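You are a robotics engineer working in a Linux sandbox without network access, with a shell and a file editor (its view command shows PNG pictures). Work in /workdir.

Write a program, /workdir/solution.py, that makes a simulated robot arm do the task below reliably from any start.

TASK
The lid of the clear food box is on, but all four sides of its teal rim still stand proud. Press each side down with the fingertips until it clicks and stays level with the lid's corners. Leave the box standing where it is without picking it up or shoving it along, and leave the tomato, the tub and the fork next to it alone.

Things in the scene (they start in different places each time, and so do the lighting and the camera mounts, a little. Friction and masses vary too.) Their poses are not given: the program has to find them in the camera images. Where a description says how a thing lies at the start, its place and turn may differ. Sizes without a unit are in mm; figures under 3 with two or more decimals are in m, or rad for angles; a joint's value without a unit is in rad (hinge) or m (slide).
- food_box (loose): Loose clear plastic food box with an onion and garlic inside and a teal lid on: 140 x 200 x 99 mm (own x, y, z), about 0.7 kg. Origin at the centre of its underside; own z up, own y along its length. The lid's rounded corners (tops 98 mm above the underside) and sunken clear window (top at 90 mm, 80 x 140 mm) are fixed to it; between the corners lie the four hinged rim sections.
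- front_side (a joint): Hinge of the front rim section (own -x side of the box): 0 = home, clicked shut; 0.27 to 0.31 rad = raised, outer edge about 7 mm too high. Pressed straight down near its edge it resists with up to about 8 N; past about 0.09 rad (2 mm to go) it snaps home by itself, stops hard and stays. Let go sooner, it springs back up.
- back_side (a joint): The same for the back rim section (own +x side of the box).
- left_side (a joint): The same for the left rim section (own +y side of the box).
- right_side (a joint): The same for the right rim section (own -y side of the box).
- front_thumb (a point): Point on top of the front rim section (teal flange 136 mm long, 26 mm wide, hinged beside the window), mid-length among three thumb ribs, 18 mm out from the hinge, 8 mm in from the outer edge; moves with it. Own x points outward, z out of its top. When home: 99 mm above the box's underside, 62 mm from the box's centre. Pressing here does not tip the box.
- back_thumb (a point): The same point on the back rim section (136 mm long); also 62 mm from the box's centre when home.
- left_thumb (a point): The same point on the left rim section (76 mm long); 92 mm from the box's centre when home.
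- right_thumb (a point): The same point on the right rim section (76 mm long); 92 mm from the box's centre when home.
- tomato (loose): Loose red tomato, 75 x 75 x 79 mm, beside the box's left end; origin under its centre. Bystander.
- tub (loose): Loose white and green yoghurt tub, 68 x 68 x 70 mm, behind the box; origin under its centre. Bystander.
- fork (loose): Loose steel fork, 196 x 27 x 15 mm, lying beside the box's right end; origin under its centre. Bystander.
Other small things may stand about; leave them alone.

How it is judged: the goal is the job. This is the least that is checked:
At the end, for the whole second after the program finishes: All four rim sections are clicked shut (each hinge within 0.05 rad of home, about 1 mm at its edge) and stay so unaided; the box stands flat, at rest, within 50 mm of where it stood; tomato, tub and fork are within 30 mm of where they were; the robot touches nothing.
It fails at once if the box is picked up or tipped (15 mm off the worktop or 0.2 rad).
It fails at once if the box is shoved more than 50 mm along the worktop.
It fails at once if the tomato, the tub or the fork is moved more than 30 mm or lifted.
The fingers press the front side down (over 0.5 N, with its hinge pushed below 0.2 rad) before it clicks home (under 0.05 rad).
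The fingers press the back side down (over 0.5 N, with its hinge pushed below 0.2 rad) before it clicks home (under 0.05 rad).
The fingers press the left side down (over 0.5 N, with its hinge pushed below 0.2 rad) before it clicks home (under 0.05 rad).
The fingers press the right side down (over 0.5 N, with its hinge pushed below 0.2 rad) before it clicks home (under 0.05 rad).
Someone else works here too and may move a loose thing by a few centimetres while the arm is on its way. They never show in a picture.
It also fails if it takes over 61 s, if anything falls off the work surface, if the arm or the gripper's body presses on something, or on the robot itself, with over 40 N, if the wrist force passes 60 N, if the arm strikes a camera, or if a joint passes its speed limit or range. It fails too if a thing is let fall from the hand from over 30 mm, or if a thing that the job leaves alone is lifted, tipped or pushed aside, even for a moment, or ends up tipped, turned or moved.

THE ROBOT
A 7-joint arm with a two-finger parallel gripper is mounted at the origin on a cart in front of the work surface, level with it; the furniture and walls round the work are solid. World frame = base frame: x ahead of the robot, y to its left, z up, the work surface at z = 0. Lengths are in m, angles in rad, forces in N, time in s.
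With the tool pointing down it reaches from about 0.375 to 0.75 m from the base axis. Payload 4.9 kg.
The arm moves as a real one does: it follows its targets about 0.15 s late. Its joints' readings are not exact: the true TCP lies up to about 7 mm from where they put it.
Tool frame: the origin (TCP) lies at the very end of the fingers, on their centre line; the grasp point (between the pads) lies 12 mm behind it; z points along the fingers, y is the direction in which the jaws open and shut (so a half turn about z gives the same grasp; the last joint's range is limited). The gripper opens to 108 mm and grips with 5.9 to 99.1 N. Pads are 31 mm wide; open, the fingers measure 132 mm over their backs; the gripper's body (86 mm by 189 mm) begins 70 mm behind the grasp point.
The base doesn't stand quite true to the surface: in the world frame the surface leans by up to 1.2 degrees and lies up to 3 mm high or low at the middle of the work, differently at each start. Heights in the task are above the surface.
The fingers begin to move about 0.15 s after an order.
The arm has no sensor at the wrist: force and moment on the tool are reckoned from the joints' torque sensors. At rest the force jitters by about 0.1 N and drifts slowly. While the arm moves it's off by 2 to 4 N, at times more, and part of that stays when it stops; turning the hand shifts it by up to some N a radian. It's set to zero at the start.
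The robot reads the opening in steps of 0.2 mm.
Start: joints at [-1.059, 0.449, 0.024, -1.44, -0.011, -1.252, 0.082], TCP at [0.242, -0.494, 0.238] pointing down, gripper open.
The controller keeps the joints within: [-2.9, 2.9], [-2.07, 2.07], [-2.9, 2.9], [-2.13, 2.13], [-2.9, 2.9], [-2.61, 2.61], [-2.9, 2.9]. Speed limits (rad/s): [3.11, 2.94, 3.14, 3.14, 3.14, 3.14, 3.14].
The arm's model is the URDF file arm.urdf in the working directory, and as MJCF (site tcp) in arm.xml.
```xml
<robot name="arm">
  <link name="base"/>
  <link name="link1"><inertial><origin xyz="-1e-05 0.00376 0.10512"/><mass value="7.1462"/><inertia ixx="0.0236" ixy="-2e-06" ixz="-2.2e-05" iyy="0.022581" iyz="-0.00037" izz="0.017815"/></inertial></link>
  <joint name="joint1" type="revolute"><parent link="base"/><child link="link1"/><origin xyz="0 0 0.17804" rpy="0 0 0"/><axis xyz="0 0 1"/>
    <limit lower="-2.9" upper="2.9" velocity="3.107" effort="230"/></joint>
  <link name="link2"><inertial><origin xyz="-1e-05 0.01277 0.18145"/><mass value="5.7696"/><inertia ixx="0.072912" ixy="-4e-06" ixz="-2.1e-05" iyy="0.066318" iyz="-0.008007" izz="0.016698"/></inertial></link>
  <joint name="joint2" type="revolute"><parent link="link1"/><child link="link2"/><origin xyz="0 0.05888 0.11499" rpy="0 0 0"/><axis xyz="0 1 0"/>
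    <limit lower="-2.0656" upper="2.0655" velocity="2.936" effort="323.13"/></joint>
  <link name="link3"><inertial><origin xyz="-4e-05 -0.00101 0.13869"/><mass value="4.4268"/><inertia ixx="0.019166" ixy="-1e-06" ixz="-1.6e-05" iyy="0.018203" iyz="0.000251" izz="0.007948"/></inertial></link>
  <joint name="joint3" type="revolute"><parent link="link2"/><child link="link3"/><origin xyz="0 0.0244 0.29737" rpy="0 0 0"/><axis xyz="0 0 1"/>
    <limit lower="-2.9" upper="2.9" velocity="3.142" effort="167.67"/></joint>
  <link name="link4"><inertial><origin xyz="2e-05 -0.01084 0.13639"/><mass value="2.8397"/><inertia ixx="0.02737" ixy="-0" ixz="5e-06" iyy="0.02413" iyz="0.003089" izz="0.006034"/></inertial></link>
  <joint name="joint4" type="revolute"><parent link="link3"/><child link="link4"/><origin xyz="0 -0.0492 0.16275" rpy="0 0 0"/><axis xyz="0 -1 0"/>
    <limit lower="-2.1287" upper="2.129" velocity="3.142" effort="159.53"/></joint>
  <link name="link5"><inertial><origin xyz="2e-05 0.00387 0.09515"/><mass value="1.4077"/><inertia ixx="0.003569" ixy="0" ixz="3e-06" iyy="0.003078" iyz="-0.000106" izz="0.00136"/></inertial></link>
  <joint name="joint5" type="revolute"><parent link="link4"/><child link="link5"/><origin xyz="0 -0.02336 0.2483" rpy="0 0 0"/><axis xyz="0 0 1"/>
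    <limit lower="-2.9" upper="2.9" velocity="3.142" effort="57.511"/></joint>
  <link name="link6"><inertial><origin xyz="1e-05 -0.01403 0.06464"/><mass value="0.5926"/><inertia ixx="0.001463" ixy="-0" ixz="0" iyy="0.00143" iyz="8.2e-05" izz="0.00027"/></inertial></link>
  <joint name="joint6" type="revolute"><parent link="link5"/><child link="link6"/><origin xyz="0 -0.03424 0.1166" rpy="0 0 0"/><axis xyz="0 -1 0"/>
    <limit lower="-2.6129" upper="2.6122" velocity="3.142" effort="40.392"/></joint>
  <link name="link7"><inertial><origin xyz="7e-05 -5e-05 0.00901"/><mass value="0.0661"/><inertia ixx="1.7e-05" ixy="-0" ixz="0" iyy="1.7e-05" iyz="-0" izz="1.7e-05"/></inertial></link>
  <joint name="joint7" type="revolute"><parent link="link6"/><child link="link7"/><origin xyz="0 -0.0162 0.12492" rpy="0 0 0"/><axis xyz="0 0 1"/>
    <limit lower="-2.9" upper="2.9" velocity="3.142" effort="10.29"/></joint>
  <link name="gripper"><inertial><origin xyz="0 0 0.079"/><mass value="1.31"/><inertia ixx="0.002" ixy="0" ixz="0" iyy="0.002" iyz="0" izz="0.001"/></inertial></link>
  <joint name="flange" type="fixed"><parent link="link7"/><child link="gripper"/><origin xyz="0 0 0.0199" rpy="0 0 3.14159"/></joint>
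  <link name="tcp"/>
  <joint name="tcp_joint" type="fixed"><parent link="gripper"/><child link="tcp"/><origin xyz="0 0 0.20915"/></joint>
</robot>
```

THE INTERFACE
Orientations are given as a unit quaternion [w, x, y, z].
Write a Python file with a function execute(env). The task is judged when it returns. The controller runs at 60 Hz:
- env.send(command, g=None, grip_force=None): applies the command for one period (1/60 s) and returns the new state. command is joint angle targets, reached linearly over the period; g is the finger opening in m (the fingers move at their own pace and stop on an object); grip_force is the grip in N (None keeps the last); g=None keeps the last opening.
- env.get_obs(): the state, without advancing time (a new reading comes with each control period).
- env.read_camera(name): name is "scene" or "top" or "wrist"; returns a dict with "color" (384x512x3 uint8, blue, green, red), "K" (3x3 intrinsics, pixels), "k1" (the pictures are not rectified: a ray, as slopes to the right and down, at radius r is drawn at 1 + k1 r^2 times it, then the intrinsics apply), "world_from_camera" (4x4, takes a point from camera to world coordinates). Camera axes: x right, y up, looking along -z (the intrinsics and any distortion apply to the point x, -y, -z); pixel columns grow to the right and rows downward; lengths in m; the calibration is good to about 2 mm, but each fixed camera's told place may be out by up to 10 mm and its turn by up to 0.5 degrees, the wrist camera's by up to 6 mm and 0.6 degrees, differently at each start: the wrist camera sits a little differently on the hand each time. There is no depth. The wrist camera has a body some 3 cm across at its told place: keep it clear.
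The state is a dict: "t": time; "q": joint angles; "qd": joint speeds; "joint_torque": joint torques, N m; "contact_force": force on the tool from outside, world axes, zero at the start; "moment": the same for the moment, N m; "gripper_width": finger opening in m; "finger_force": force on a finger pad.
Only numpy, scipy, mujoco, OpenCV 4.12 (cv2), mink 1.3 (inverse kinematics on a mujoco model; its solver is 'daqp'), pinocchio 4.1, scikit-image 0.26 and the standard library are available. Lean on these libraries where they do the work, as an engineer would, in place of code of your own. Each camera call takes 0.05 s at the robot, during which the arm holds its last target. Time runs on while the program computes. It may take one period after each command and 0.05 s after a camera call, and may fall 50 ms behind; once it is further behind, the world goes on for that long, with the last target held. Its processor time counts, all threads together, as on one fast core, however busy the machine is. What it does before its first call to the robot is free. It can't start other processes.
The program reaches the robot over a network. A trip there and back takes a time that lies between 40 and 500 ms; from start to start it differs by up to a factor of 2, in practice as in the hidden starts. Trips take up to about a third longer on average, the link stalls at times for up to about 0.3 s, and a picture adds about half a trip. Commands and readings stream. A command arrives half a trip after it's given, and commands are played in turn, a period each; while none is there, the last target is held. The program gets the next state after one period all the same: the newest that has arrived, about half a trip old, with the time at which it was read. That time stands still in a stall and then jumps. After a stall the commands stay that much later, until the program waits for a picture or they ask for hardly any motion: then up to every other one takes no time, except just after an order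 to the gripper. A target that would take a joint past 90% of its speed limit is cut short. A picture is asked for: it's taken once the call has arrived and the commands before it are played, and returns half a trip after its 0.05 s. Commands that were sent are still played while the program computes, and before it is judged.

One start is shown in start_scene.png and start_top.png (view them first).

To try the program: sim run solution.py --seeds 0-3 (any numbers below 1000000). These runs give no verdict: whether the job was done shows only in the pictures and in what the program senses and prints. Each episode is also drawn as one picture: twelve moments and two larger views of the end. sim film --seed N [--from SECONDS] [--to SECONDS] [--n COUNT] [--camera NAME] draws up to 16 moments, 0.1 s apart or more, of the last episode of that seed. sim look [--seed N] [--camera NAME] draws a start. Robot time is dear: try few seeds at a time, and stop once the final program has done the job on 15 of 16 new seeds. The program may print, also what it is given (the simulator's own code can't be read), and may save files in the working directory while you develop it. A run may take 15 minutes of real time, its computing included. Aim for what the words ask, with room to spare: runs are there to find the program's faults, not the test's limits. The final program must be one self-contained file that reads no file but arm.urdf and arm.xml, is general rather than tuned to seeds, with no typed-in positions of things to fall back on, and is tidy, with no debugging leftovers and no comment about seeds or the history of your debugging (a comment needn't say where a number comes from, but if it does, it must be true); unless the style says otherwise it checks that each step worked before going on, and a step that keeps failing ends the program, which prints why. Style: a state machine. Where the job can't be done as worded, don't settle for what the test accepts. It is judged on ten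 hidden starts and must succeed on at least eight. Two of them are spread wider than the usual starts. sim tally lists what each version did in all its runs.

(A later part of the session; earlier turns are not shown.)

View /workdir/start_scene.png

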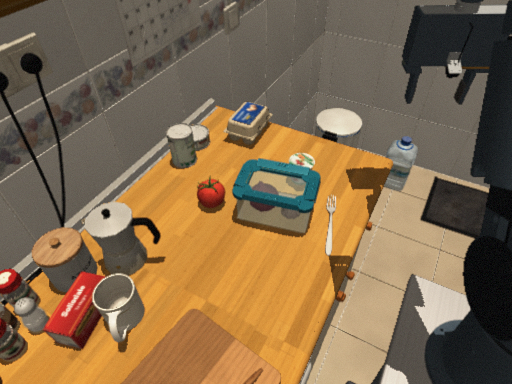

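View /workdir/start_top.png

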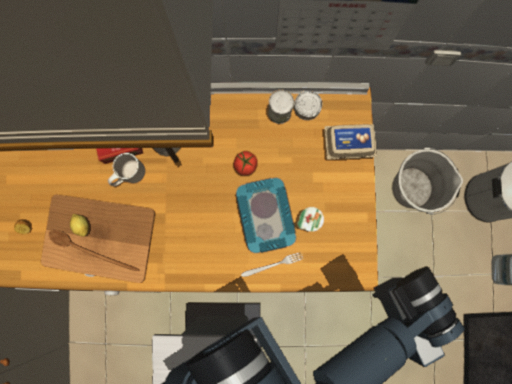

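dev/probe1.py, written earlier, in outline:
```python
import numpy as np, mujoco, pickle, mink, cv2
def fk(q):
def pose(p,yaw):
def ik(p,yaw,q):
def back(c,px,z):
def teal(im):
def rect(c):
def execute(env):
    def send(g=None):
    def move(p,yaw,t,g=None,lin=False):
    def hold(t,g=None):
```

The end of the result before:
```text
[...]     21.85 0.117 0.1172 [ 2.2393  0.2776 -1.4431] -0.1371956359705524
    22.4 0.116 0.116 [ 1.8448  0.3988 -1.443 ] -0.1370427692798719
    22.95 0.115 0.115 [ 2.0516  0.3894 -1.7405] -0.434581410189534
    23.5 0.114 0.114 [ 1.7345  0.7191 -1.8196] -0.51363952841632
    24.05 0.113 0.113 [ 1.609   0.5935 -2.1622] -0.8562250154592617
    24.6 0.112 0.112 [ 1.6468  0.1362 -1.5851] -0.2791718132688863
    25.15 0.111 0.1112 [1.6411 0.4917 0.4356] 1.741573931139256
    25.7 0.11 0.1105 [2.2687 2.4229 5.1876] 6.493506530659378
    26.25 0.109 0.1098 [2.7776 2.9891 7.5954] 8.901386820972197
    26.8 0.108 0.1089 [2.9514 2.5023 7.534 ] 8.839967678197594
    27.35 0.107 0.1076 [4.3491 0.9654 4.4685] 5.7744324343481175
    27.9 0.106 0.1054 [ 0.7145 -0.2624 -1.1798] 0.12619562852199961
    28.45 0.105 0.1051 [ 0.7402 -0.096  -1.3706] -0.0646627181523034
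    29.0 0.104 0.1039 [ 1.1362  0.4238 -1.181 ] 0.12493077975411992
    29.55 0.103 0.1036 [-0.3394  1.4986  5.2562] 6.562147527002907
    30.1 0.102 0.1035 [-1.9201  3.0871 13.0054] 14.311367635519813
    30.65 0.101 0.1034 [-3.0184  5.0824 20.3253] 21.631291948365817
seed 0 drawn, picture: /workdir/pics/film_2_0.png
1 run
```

```bash
cd /workdir; python3 -c "
import cv2,numpy as np,pickle
L,P=pickle.load(open('dev/p1.pkl','rb'))
a=[c['color'] for c in P]; print(len(a))
cv2.imwrite('m.png',np.vstack([np.hstack(a[i:i+3]) for i in (2,5,8)]))
cv2.imwrite('m2.png',np.hstack([cv2.resize(a[i][20:300,80:430],None,fx=2.7,fy=2.7,interpolation=cv2.INTER_CUBIC) for i in (2,10)]))
"
```

View /workdir/m.png

View /workdir/m2.png

View /workdir/pics/film_2_0.png

```text
12
```

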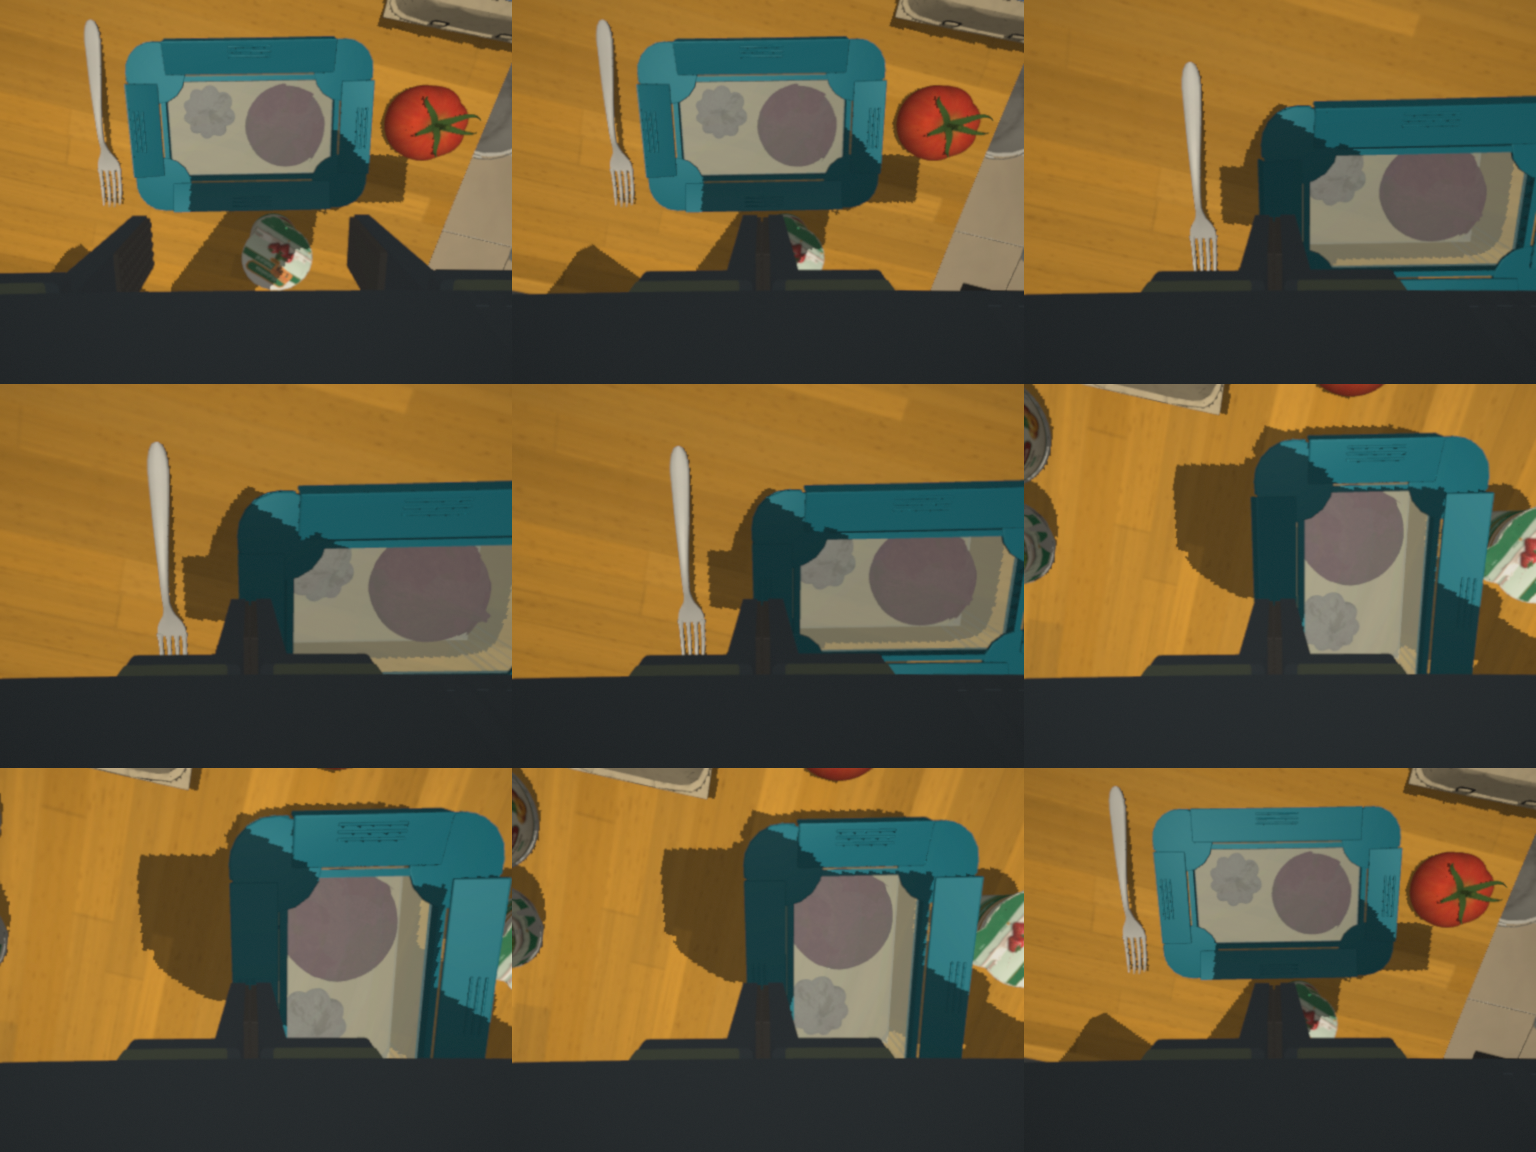

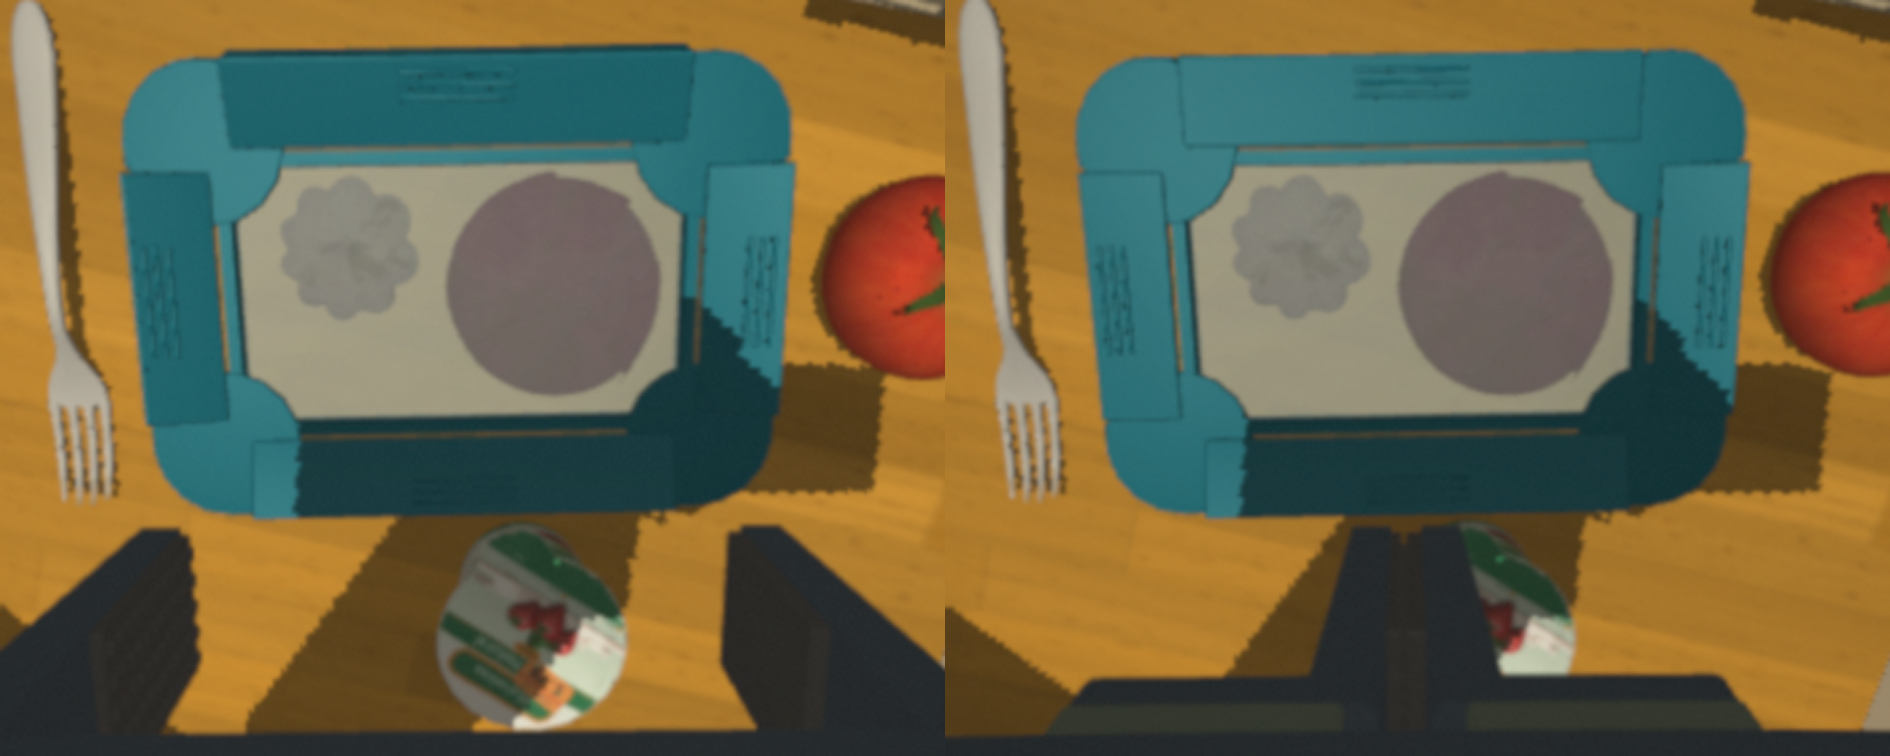

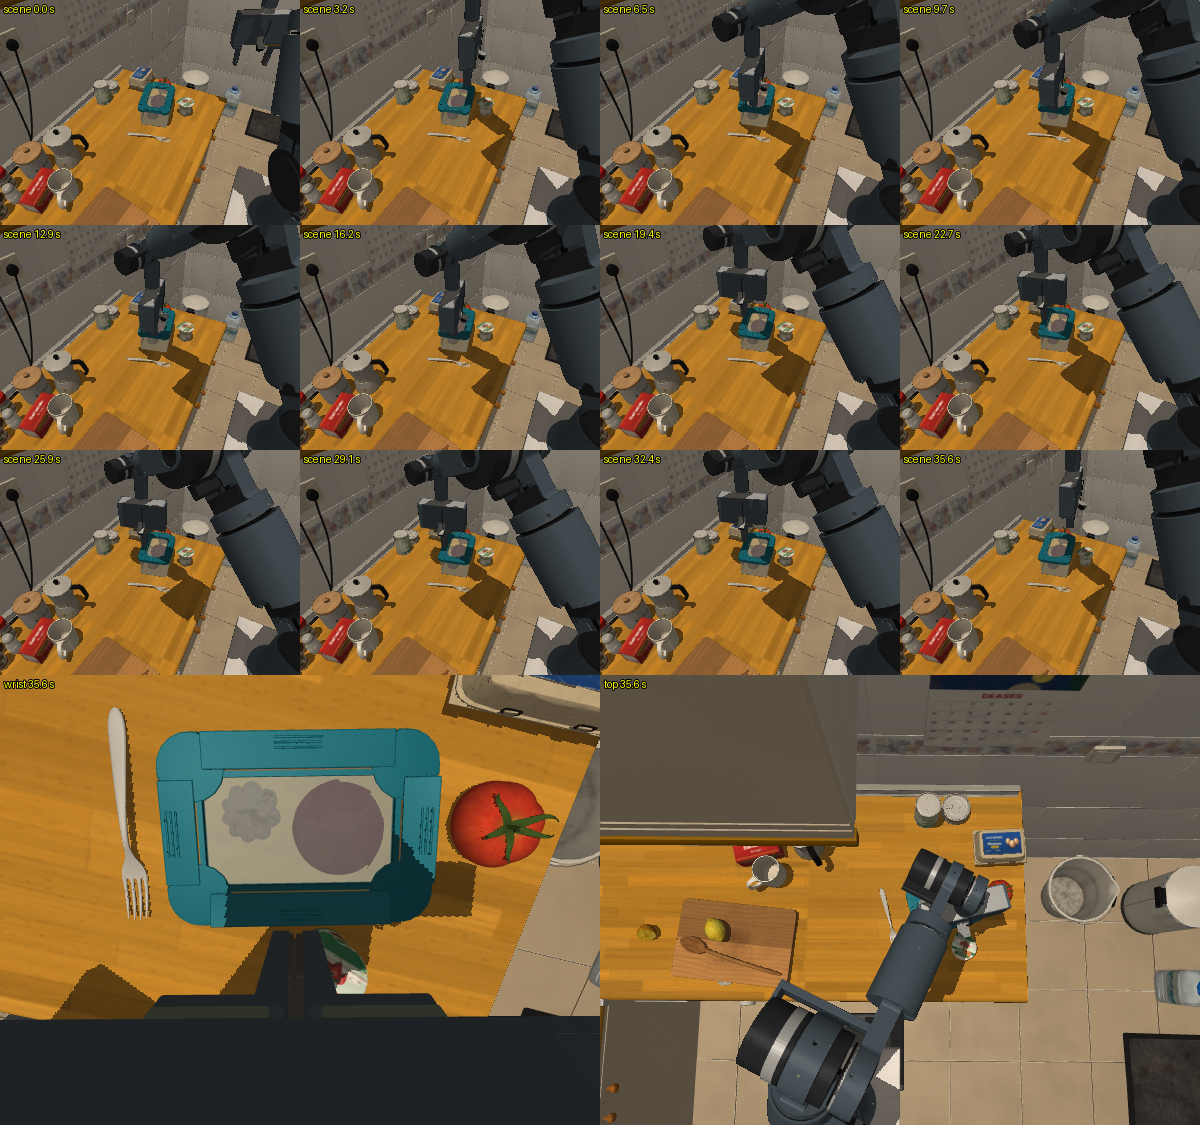

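```bash
cd /workdir; python3 -c "
import cv2,numpy as np,pickle
np.set_printoptions(precision=4,suppress=True,linewidth=150)
L,P=pickle.load(open('dev/p1.pkl','rb'))
for c in P:
  if c['name']=='wrist': M=np.linalg.inv(c['T'])@c['world_from_camera']; print(c['obs']['t'],M[:3,3],M[:3,2],c['obs']['gripper_width'])
for r in L[::20][:40]: print(r[[0,3,6,7,8,9]])
a=[c['color'] for c in P]
g=lambda im:(255*(im/255.)**.6).astype(np.uint8)
z=lambda im:cv2.resize(g(im),None,fx=3.5,fy=3.5,interpolation=cv2.INTER_CUBIC)
cv2.imwrite('m2.png',np.vstack([np.hstack([z(a[4][80:290,200:450]),z(a[6][80:290,200:450])]),np.hstack([z(a[7][30:240,200:450]),z(a[9][30:240,200:450])])]))
print(a[2][100:104,[140,355,100,200]],a[2][190,250],a[3][240,240],a[3][240,250],a[3][330,250])
"
```

View /workdir/m2.png

```text
3.3417 [ 0.0728  0.0023 -0.1891] [ 0.2373  0.0003 -0.9714] 0.107484
4.6583 [ 0.0728  0.0023 -0.189 ] [ 0.2373  0.0003 -0.9714] 0.000477
6.7833 [ 0.0728  0.0024 -0.1891] [ 0.2372  0.0003 -0.9715] 0.000477
16.5583 [ 0.0728  0.0023 -0.189 ] [ 0.2373  0.0003 -0.9714] 0.000477
17.775 [ 0.0728  0.0023 -0.189 ] [ 0.2373  0.0003 -0.9714] 0.000477
19.9 [ 0.0728  0.0023 -0.189 ] [ 0.2374  0.0003 -0.9714] 0.000477
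30.7833 [ 0.0728  0.0023 -0.189 ] [ 0.2373  0.0003 -0.9714] 0.000477
32.0 [ 0.0728  0.0023 -0.189 ] [ 0.2373  0.0003 -0.9714] 0.000477
34.125 [ 0.0729  0.0023 -0.1889] [ 0.2374  0.0004 -0.9714] 0.000477
[ 0.2333  0.2383  0.2383 -0.0309 -0.0484 -0.0962]
[ 0.5667  0.2379  0.2383 -0.2427 -0.5502 -0.288 ]
[ 0.9     0.2359  0.2373 -0.6368  0.4294 -0.1984]
[ 1.2417  0.2323  0.2346 -2.1016 -0.1849 -0.6865]
[ 1.5667  0.2278  0.2313 -5.3929  0.2414 -1.0558]
[ 1.9     0.2237  0.2267 -4.5873 -1.027  -1.3718]
[ 2.2333  0.221   0.2229 -7.9727 -1.0499 -1.6781]
[ 2.575   0.22    0.2206 -6.0927 -3.2723 -1.0242]
[ 2.9     0.22    0.2201 -6.3492 -3.6039 -1.4683]
[ 3.3583  0.22    0.22   -6.3392 -3.5952 -1.499 ]
[ 3.6917  0.22    0.22   -6.3224 -3.4916 -1.4992]
[ 4.025   0.22    0.22   -6.4071 -3.5354 -1.4081]
[ 4.3583  0.22    0.22   -6.3061 -3.3814 -1.4682]
[ 4.8167  0.2193  0.22   -6.3942 -3.4367 -1.4359]
[ 5.1417  0.2035  0.2152 -6.9103 -4.4606 -1.1997]
[ 5.475   0.1705  0.1908 -7.2055 -3.6413 -0.2733]
[ 5.8083  0.1424  0.157  -7.1928 -1.5579 -1.6559]
[ 6.15    0.135   0.1372 -6.3177 -1.8033 -1.9937]
[ 6.475   0.135   0.1352 -6.2531 -2.1077 -1.499 ]
[ 6.9333  0.1332  0.135  -6.3344 -2.0895 -1.6906]
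[ 7.2667  0.1189  0.127  -6.1112 -1.2651 -1.5167]
[ 7.6     0.118   0.118  -5.2851 -2.8851 -1.6869]
[ 7.9333  0.118   0.1179 -4.9407 -2.6383 -1.9317]
[ 8.2667  0.117   0.1179 -5.1497 -2.4408 -1.7542]
[ 8.6     0.117   0.1174 -5.1613 -2.7048 -1.6803]
[ 8.9333  0.116   0.1168 -5.4672 -2.7254 -1.6454]
[ 9.2667  0.116   0.116  -5.7085 -3.2017 -1.3729]
[ 9.6     0.115   0.1152 -5.9832 -3.5232 -1.4993]
[ 9.9417  0.114   0.115  -5.873  -3.751  -1.4585]
[10.275   0.114   0.114  -5.7316 -3.6234 -1.1263]
[10.6     0.113   0.1137 -5.5041 -3.4313 -0.7093]
[10.9333  0.113   0.113  -5.657  -3.577  -0.7366]
[11.2667  0.112   0.1121 -6.3766 -3.5629 -1.1132]
[11.6     0.111   0.112  -6.6283 -3.5032 -1.0494]
[11.9333  0.111   0.1113 -6.7918 -0.7911  3.788 ]
[12.275   0.11    0.1108 -7.4704 -0.5284  6.236 ]
[12.6083  0.11    0.1105 -7.7121 -0.1143  7.622 ]
[12.9333  0.109   0.1097 -7.4563  0.1834  8.1571]
[13.2667  0.108   0.1096 -7.2928  0.0323  8.343 ]
[13.6     0.108   0.1084 -7.5244 -0.0159  5.9397]
[[[110 102  35]
  [132 125  55]
  [131 145 151]
  [128 139 141]]

 [[110 102  36]
  [132 125  55]
  [131 145 151]
  [129 140 141]]

 [[109 101  33]
  [131 124  54]
  [133 146 152]
  [129 140 142]]

 [[109 102  34]
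  [131 125  55]
  [132 146 152]
  [128 139 141]]] [63 58 24] [43 41 37] [39 42 44] [43 41 37]
```

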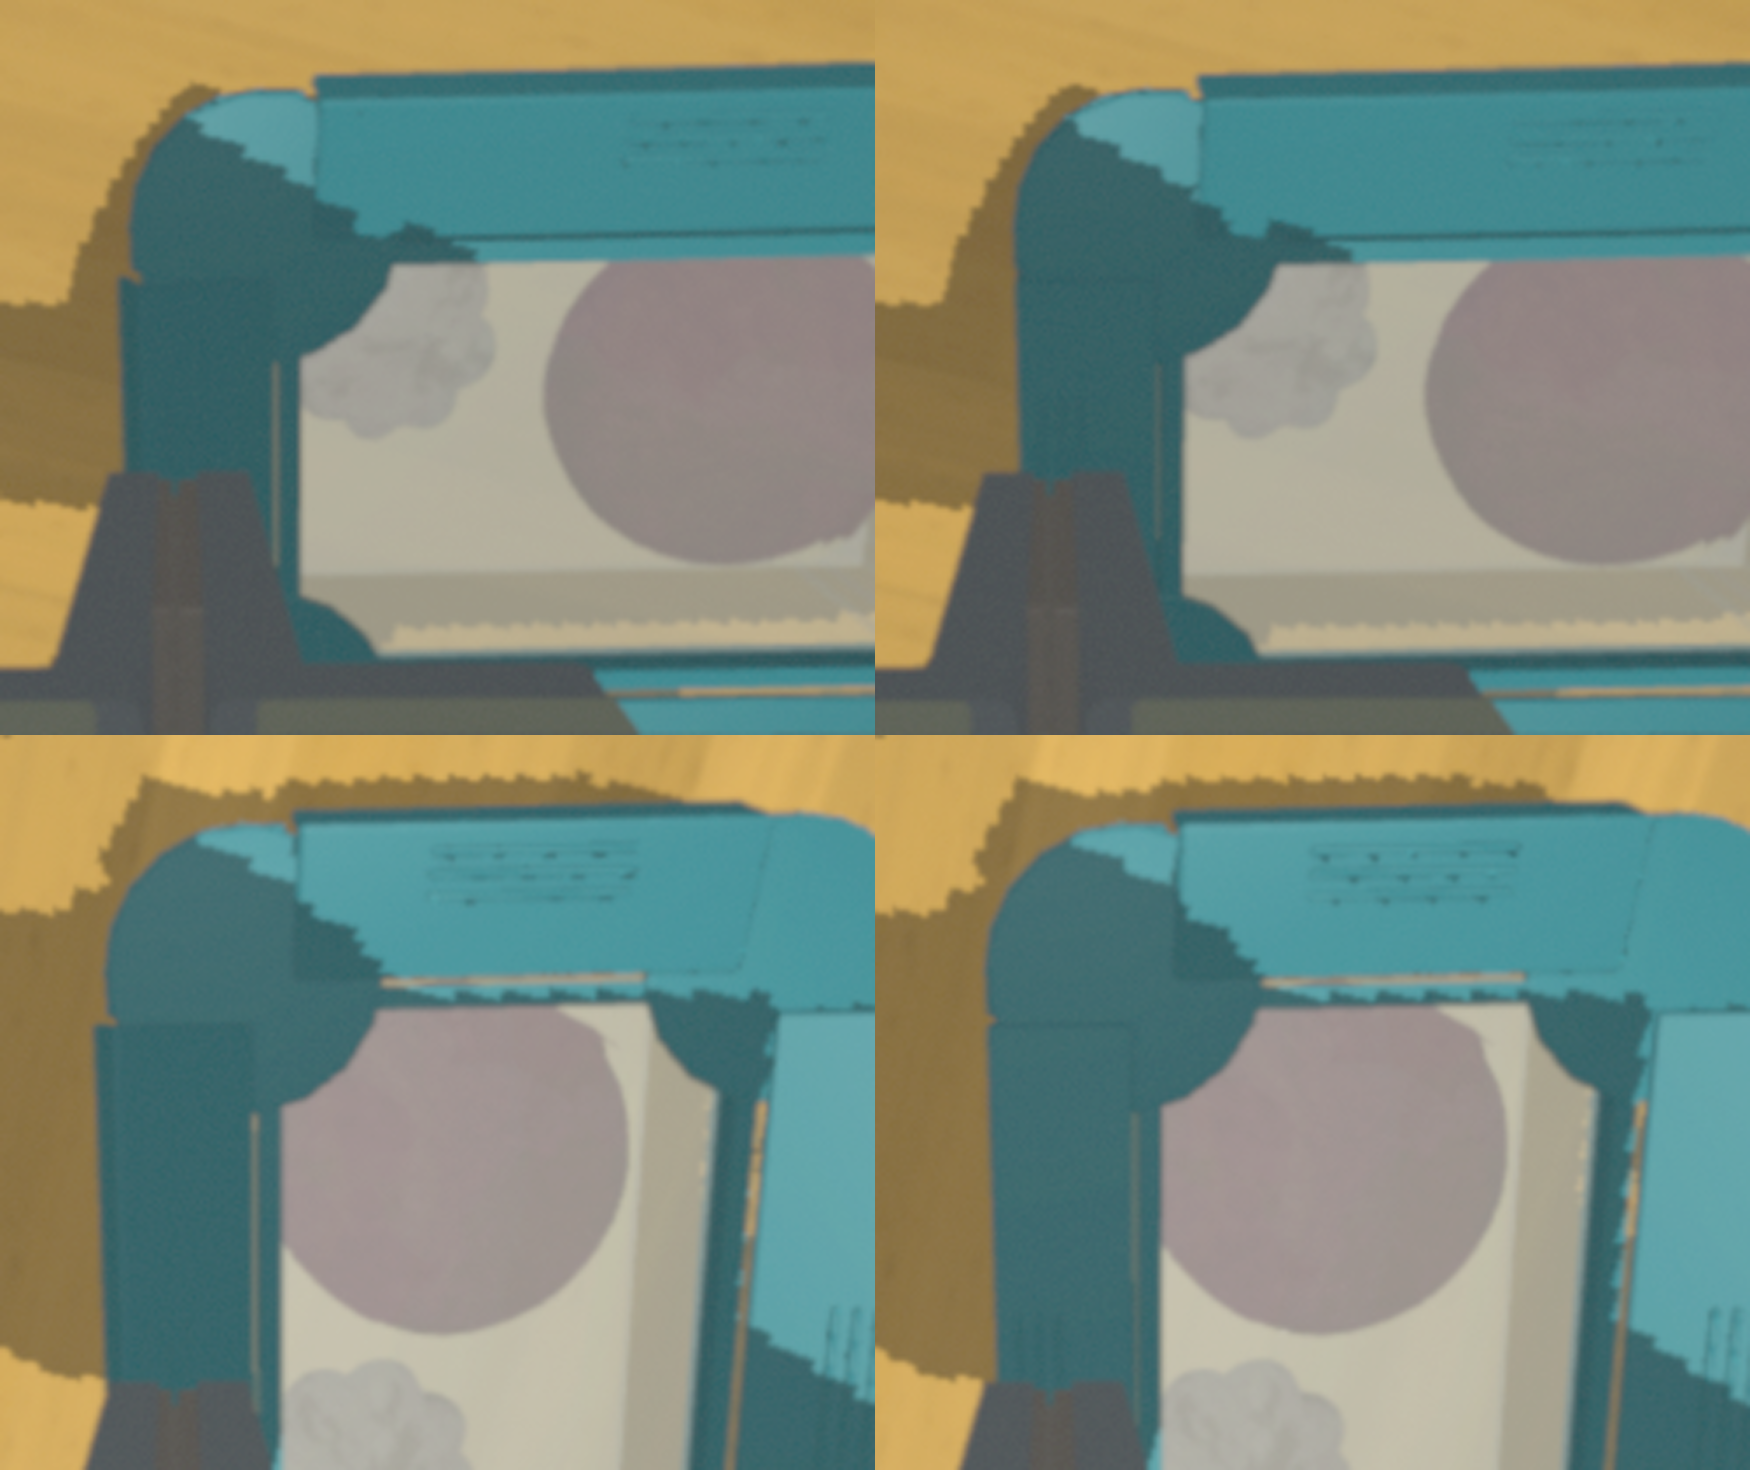

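```bash
cd /workdir; for s in $(seq 10 49); do sim look --seed $s --camera top; done | awk '{print $2}' > dev/looks.txt; cat > dev/dist.py <<'E'
import sys; sys.path.insert(0,'dev')
from probe1 import *
L,P=pickle.load(open('dev/p1.pkl','rb')); c=dict(P[1]); ims=[]
import io,contextlib
for s,f in enumerate(open('dev/looks.txt').read().split()):
    c['color']=cv2.imread(f); print(s+10,end=' '); 
    with contextlib.redirect_stdout(io.StringIO()): p,a=rect(c)
    print(p,round(a,2)); ims.append(c['color'][60:310,140:400])
cv2.imwrite('m.png',np.vstack([np.hstack(ims[i:i+8]) for i in range(0,40,8)]))
E
python3 dev/dist.py
```

View /workdir/m.png

```text
10 [ 0.6205 -0.122 ] 1.48
11 [ 0.5129 -0.1049] 0.43
12 [ 0.5716 -0.1351] 0.97
13 [ 0.62   -0.1016] 1.74
14 [ 0.618  -0.1223] 2.83
15 [ 0.5114 -0.2512] 0.96
16 [ 0.5347 -0.1725] 0.4
17 [ 0.5186 -0.2536] 2.03
18 [ 0.5325 -0.148 ] 3.02
19 [ 0.6365 -0.1478] 0.41
20 [ 0.5073 -0.07  ] 0.72
21 [ 0.5255 -0.1609] 1.91
22 [ 0.5167 -0.1951] 0.7
23 [ 0.645  -0.0332] 0.56
24 [ 0.6304 -0.1621] 2.03
25 [ 0.5583 -0.2345] 2.32
26 [ 0.4924 -0.159 ] 1.85
27 [ 0.5926 -0.2211] 2.21
28 [ 0.5175 -0.2154] 2.28
29 [ 0.4915 -0.2458] 1.32
30 [ 0.4419 -0.2304] 2.99
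31 [ 0.517  -0.2288] 1.17
32 [ 0.4764 -0.0957] 0.11
33 [ 0.5577 -0.1211] 1.57
34 [ 0.5111 -0.2297] 0.78
35 [ 0.5503 -0.1462] 2.21
36 [ 0.4956 -0.2511] 0.28
37 [ 0.5062 -0.0904] 2.74
38 [ 0.5899 -0.2345] 1.91
39 [ 0.5474 -0.2152] 1.25
40 [ 0.5101 -0.1934] 1.35
41 [ 0.5421 -0.1842] 1.21
42 [ 0.5317 -0.1627] 1.37
43 [ 0.5302 -0.2463] 2.31
44 [ 0.4936 -0.2978] 1.82
45 [ 0.4924 -0.2982] 0.17
46 [ 0.5002 -0.2634] 0.89
47 [ 0.5948 -0.0914] 0.92
48 [ 0.5392 -0.106 ] 2.93
49 [ 0.5904 -0.0769] 1.82
```

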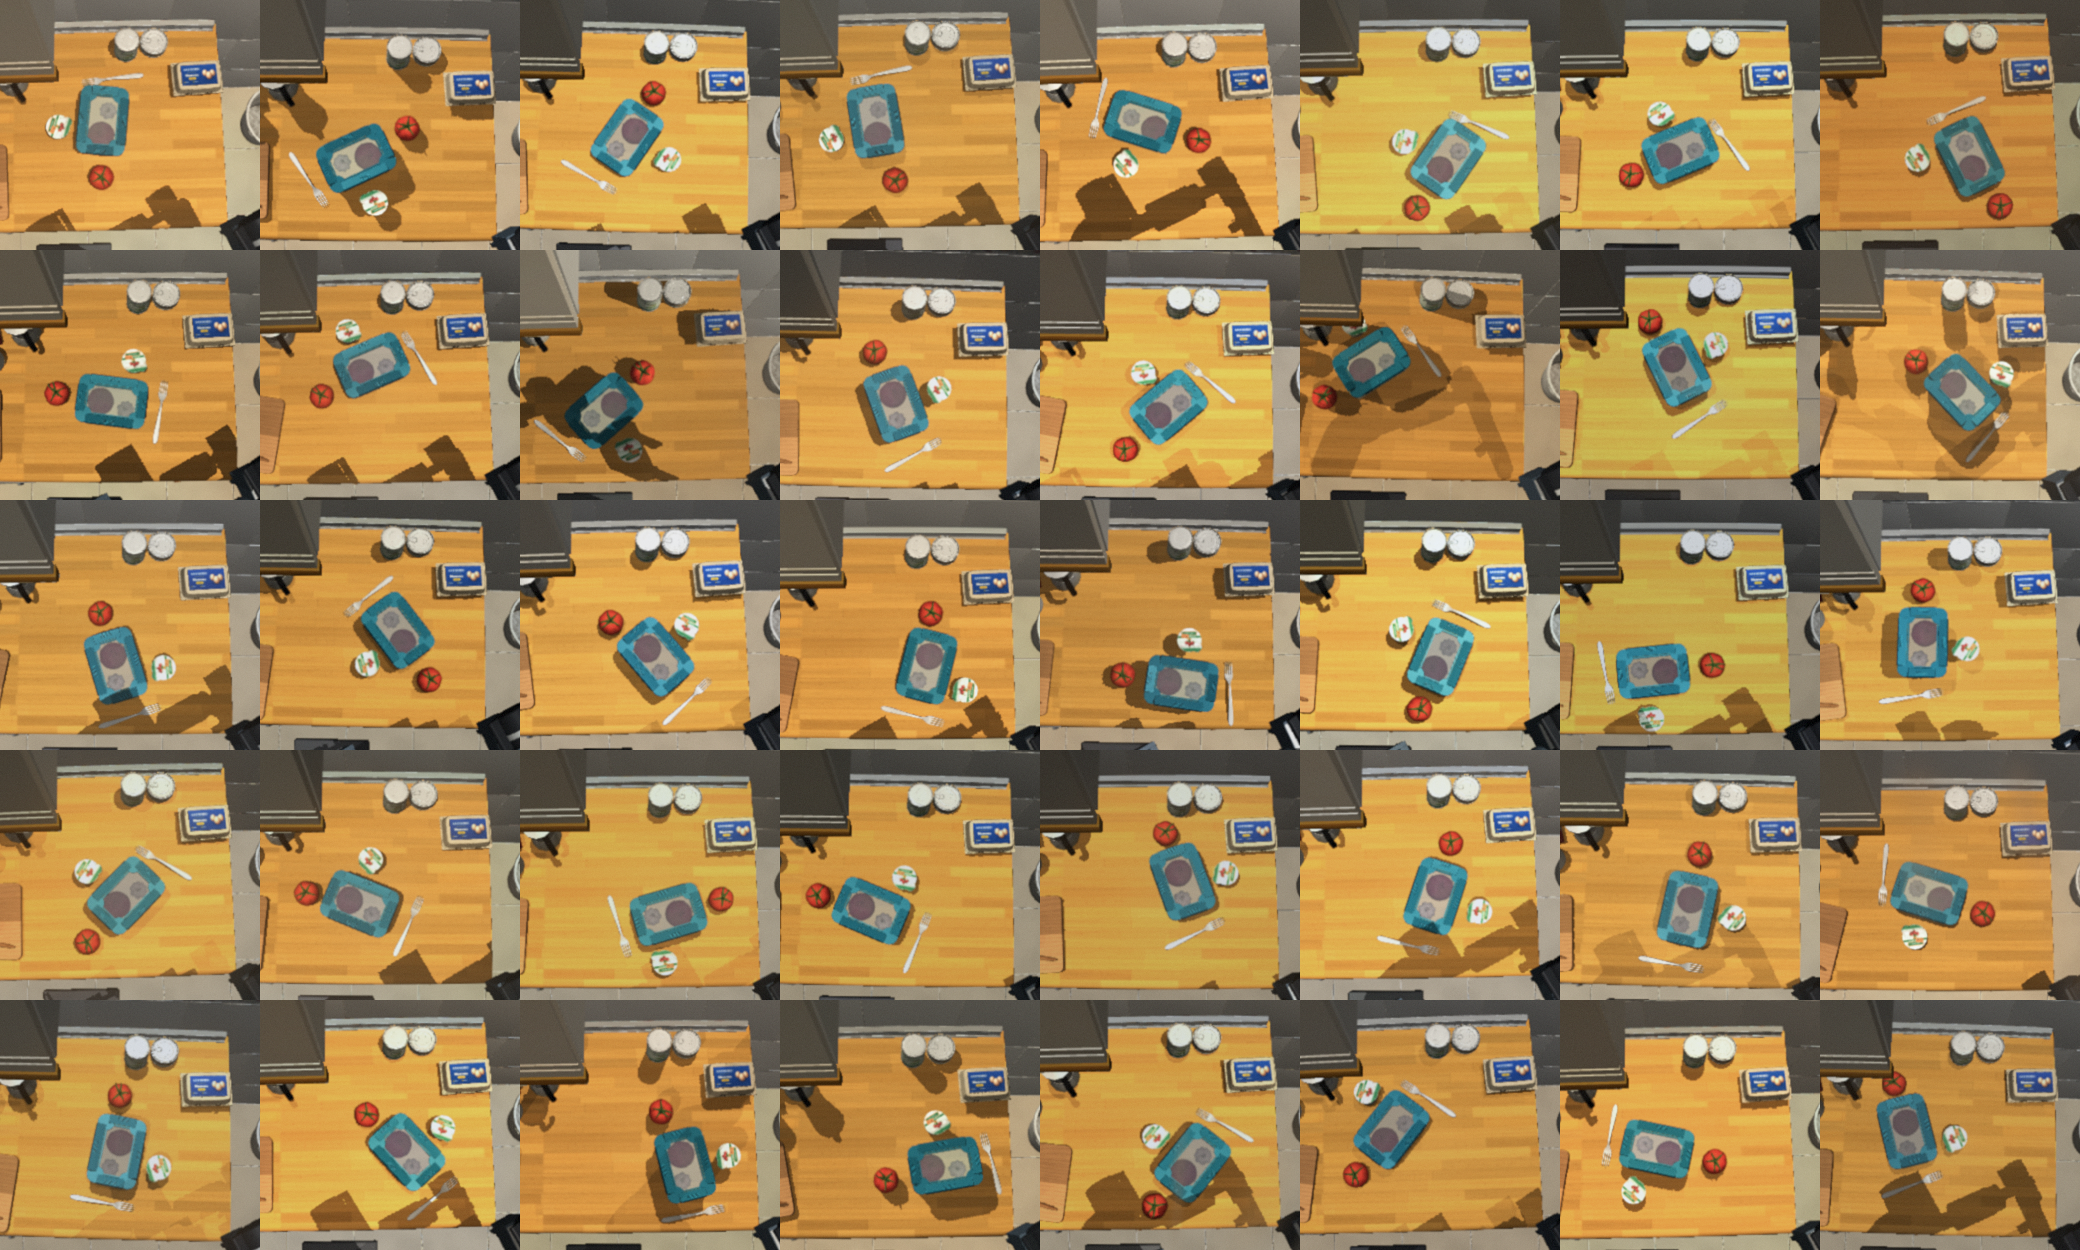

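```bash
cd /workdir; cat > dev/probe2.py <<'E'
import numpy as np, mujoco, pickle
def execute(env):
    q=env.get_obs()['q'].copy(); pics=[env.read_camera('top'),env.read_camera('scene')]
    def go(q1,t):
        nonlocal q
        q1=np.array(q1)
        for i in range(1,int(t*60)+1):
            s=i/int(t*60); s=s**3*(10-15*s+6*s*s); env.send(q+s*(q1-q))
        q=q1
        for i in range(25): env.send(q)
        pics.append(env.read_camera('wrist'))
    go([-1.059,0.2,0,-1.75,0,-1.2,0.08],1)
    go([-1.059,0.2,0,-1.75,-1.3,-1.3,0.08],2)
    pickle.dump(pics,open('dev/p2.pkl','wb'))
E
python3 -c "
import sys; sys.path.insert(0,'dev')
from probe1 import *
for q in ([-1.059,0.2,0,-1.75,-1.3,-1.3,0.08],[-1.059,0.2,0,-1.75,1.3,-1.3,0.08],[-1.059,0.3,0,-1.6,1.5,-1.5,0.08],[-1.059,0.3,0,-1.6,-1.5,-1.5,0.08],[-.9,0.2,0,-1.8,1.4,-1.1,0.08]): print(fk(np.array(q))[:3])
q=np.array([-1.059,0.449,0.024,-1.44,-0.011,-1.252,0.082])
for p in ([.65,-.03,.13],[.72,-.03,.13],[.45,-.1,.13],[.38,-.2,.13]):
  for i in range(60): q=ik(np.array(p),0,q)
  fk(q); print(p,q); print(cfg.data.xpos[3:8])
"
```

```text
[[ 0.6692 -0.1124 -0.7345 -0.0428]
 [-0.7104 -0.3865 -0.5882 -0.6005]
 [-0.2178  0.9154 -0.3385  0.5342]]
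[[ 0.1933 -0.4247  0.8844  0.5126]
 [-0.9124  0.2537  0.3212 -0.2472]
 [-0.3608 -0.8691 -0.3385  0.4439]]
[[ 0.3827 -0.251   0.8891  0.5487]
 [-0.8365  0.3144  0.4488 -0.2431]
 [-0.3922 -0.9155 -0.0896  0.5353]]
[[ 0.5306  0.054  -0.8459 -0.0495]
 [-0.8125 -0.2517 -0.5258 -0.6164]
 [-0.2413  0.9663 -0.0896  0.6305]]
[[ 0.142  -0.4007  0.9052  0.5723]
 [-0.9175  0.2898  0.2722 -0.2176]
 [-0.3714 -0.8692 -0.3265  0.4314]]
[0.65, -0.03, 0.13] [ 0.0022  0.7475  0.024  -1.2331 -0.0178 -1.1612  0.0269]
[[ 0.202   0.0837  0.5111]
 [ 0.3136  0.0348  0.6297]
 [ 0.5417  0.0175  0.5304]
 [ 0.6496 -0.0138  0.484 ]
 [ 0.65   -0.03    0.3591]]
[0.72, -0.03, 0.13] [ 0.0039  0.9127  0.024  -0.9049 -0.0196 -1.3242  0.0234]
[[ 0.2349  0.0842  0.4749]
 [ 0.3646  0.0355  0.5735]
 [ 0.6058  0.0178  0.5124]
 [ 0.7196 -0.0138  0.484 ]
 [ 0.72   -0.03    0.3591]]
[0.45, -0.1, 0.13] [-0.1506  0.3935  0.0238 -1.8713 -0.0119 -0.8769 -0.121 ]
[[ 0.1252  0.0652  0.5677]
 [ 0.1806  0.0071  0.7175]
 [ 0.3671 -0.0391  0.5585]
 [ 0.452  -0.0839  0.484 ]
 [ 0.45   -0.1     0.359 ]]
[0.38, -0.2, 0.13] [-0.4107  0.3381  0.0238 -1.9599 -0.0106 -0.8437 -0.3812]
[[ 0.1237  0.037   0.5736]
 [ 0.1546 -0.0301  0.7267]
 [ 0.3179 -0.1208  0.5615]
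 [ 0.386  -0.185   0.484 ]
 [ 0.38   -0.2     0.359 ]]
```

```bash
cd /workdir; python3 - <<'E'
s=open('dev/probe2.py').read()
s=s.replace("    go([-1.059,0.2,0,-1.75,0,-1.2,0.08],1)\n    go([-1.059,0.2,0,-1.75,-1.3,-1.3,0.08],2)\n","    go([-1.1,0.2,0,-1.8,1.3,-1.35,0.08],2)\n    go([-1.1,-0.05,0,-1.95,1.2,-1.35,0.08],1.2)\n")
open('dev/probe2.py','w').write(s)
import sys; sys.path.insert(0,'dev')
from probe1 import *
for q in ([-1.1,0.2,0,-1.8,1.3,-1.35,0.08],[-1.1,-0.05,0,-1.95,1.2,-1.35,0.08]): print(fk(np.array(q))[:3])
E
sim run dev/probe2.py --seeds 23; python3 -c "
import cv2,numpy as np,pickle
P=pickle.load(open('dev/p2.pkl','rb'))
g=lambda im:(255*(im/255.)**.6).astype(np.uint8)
a=[cv2.resize(g(c['color']),None,fx=2,fy=2) for c in P]
cv2.imwrite('m.png',np.vstack([np.hstack(a[:2]),np.hstack(a[2:])]))"
```

View /workdir/m.png

```text
[[ 0.1911 -0.437   0.8789  0.4914]
 [-0.8864  0.3078  0.3458 -0.238 ]
 [-0.4217 -0.8452 -0.3285  0.4317]]
[[ 0.211  -0.478   0.8526  0.4344]
 [-0.927   0.1788  0.3297 -0.1604]
 [-0.3101 -0.86   -0.4054  0.4466]]
seed 23: ran (5.8 s)
  peaks (forces smoothed over 0.04 s; joint_speed as a share of its limit): {'wrist_N': 0.61, 'joint_speed': 0.39}
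seed 23 drawn, picture: /workdir/pics/film_3_23.png
1 run
```

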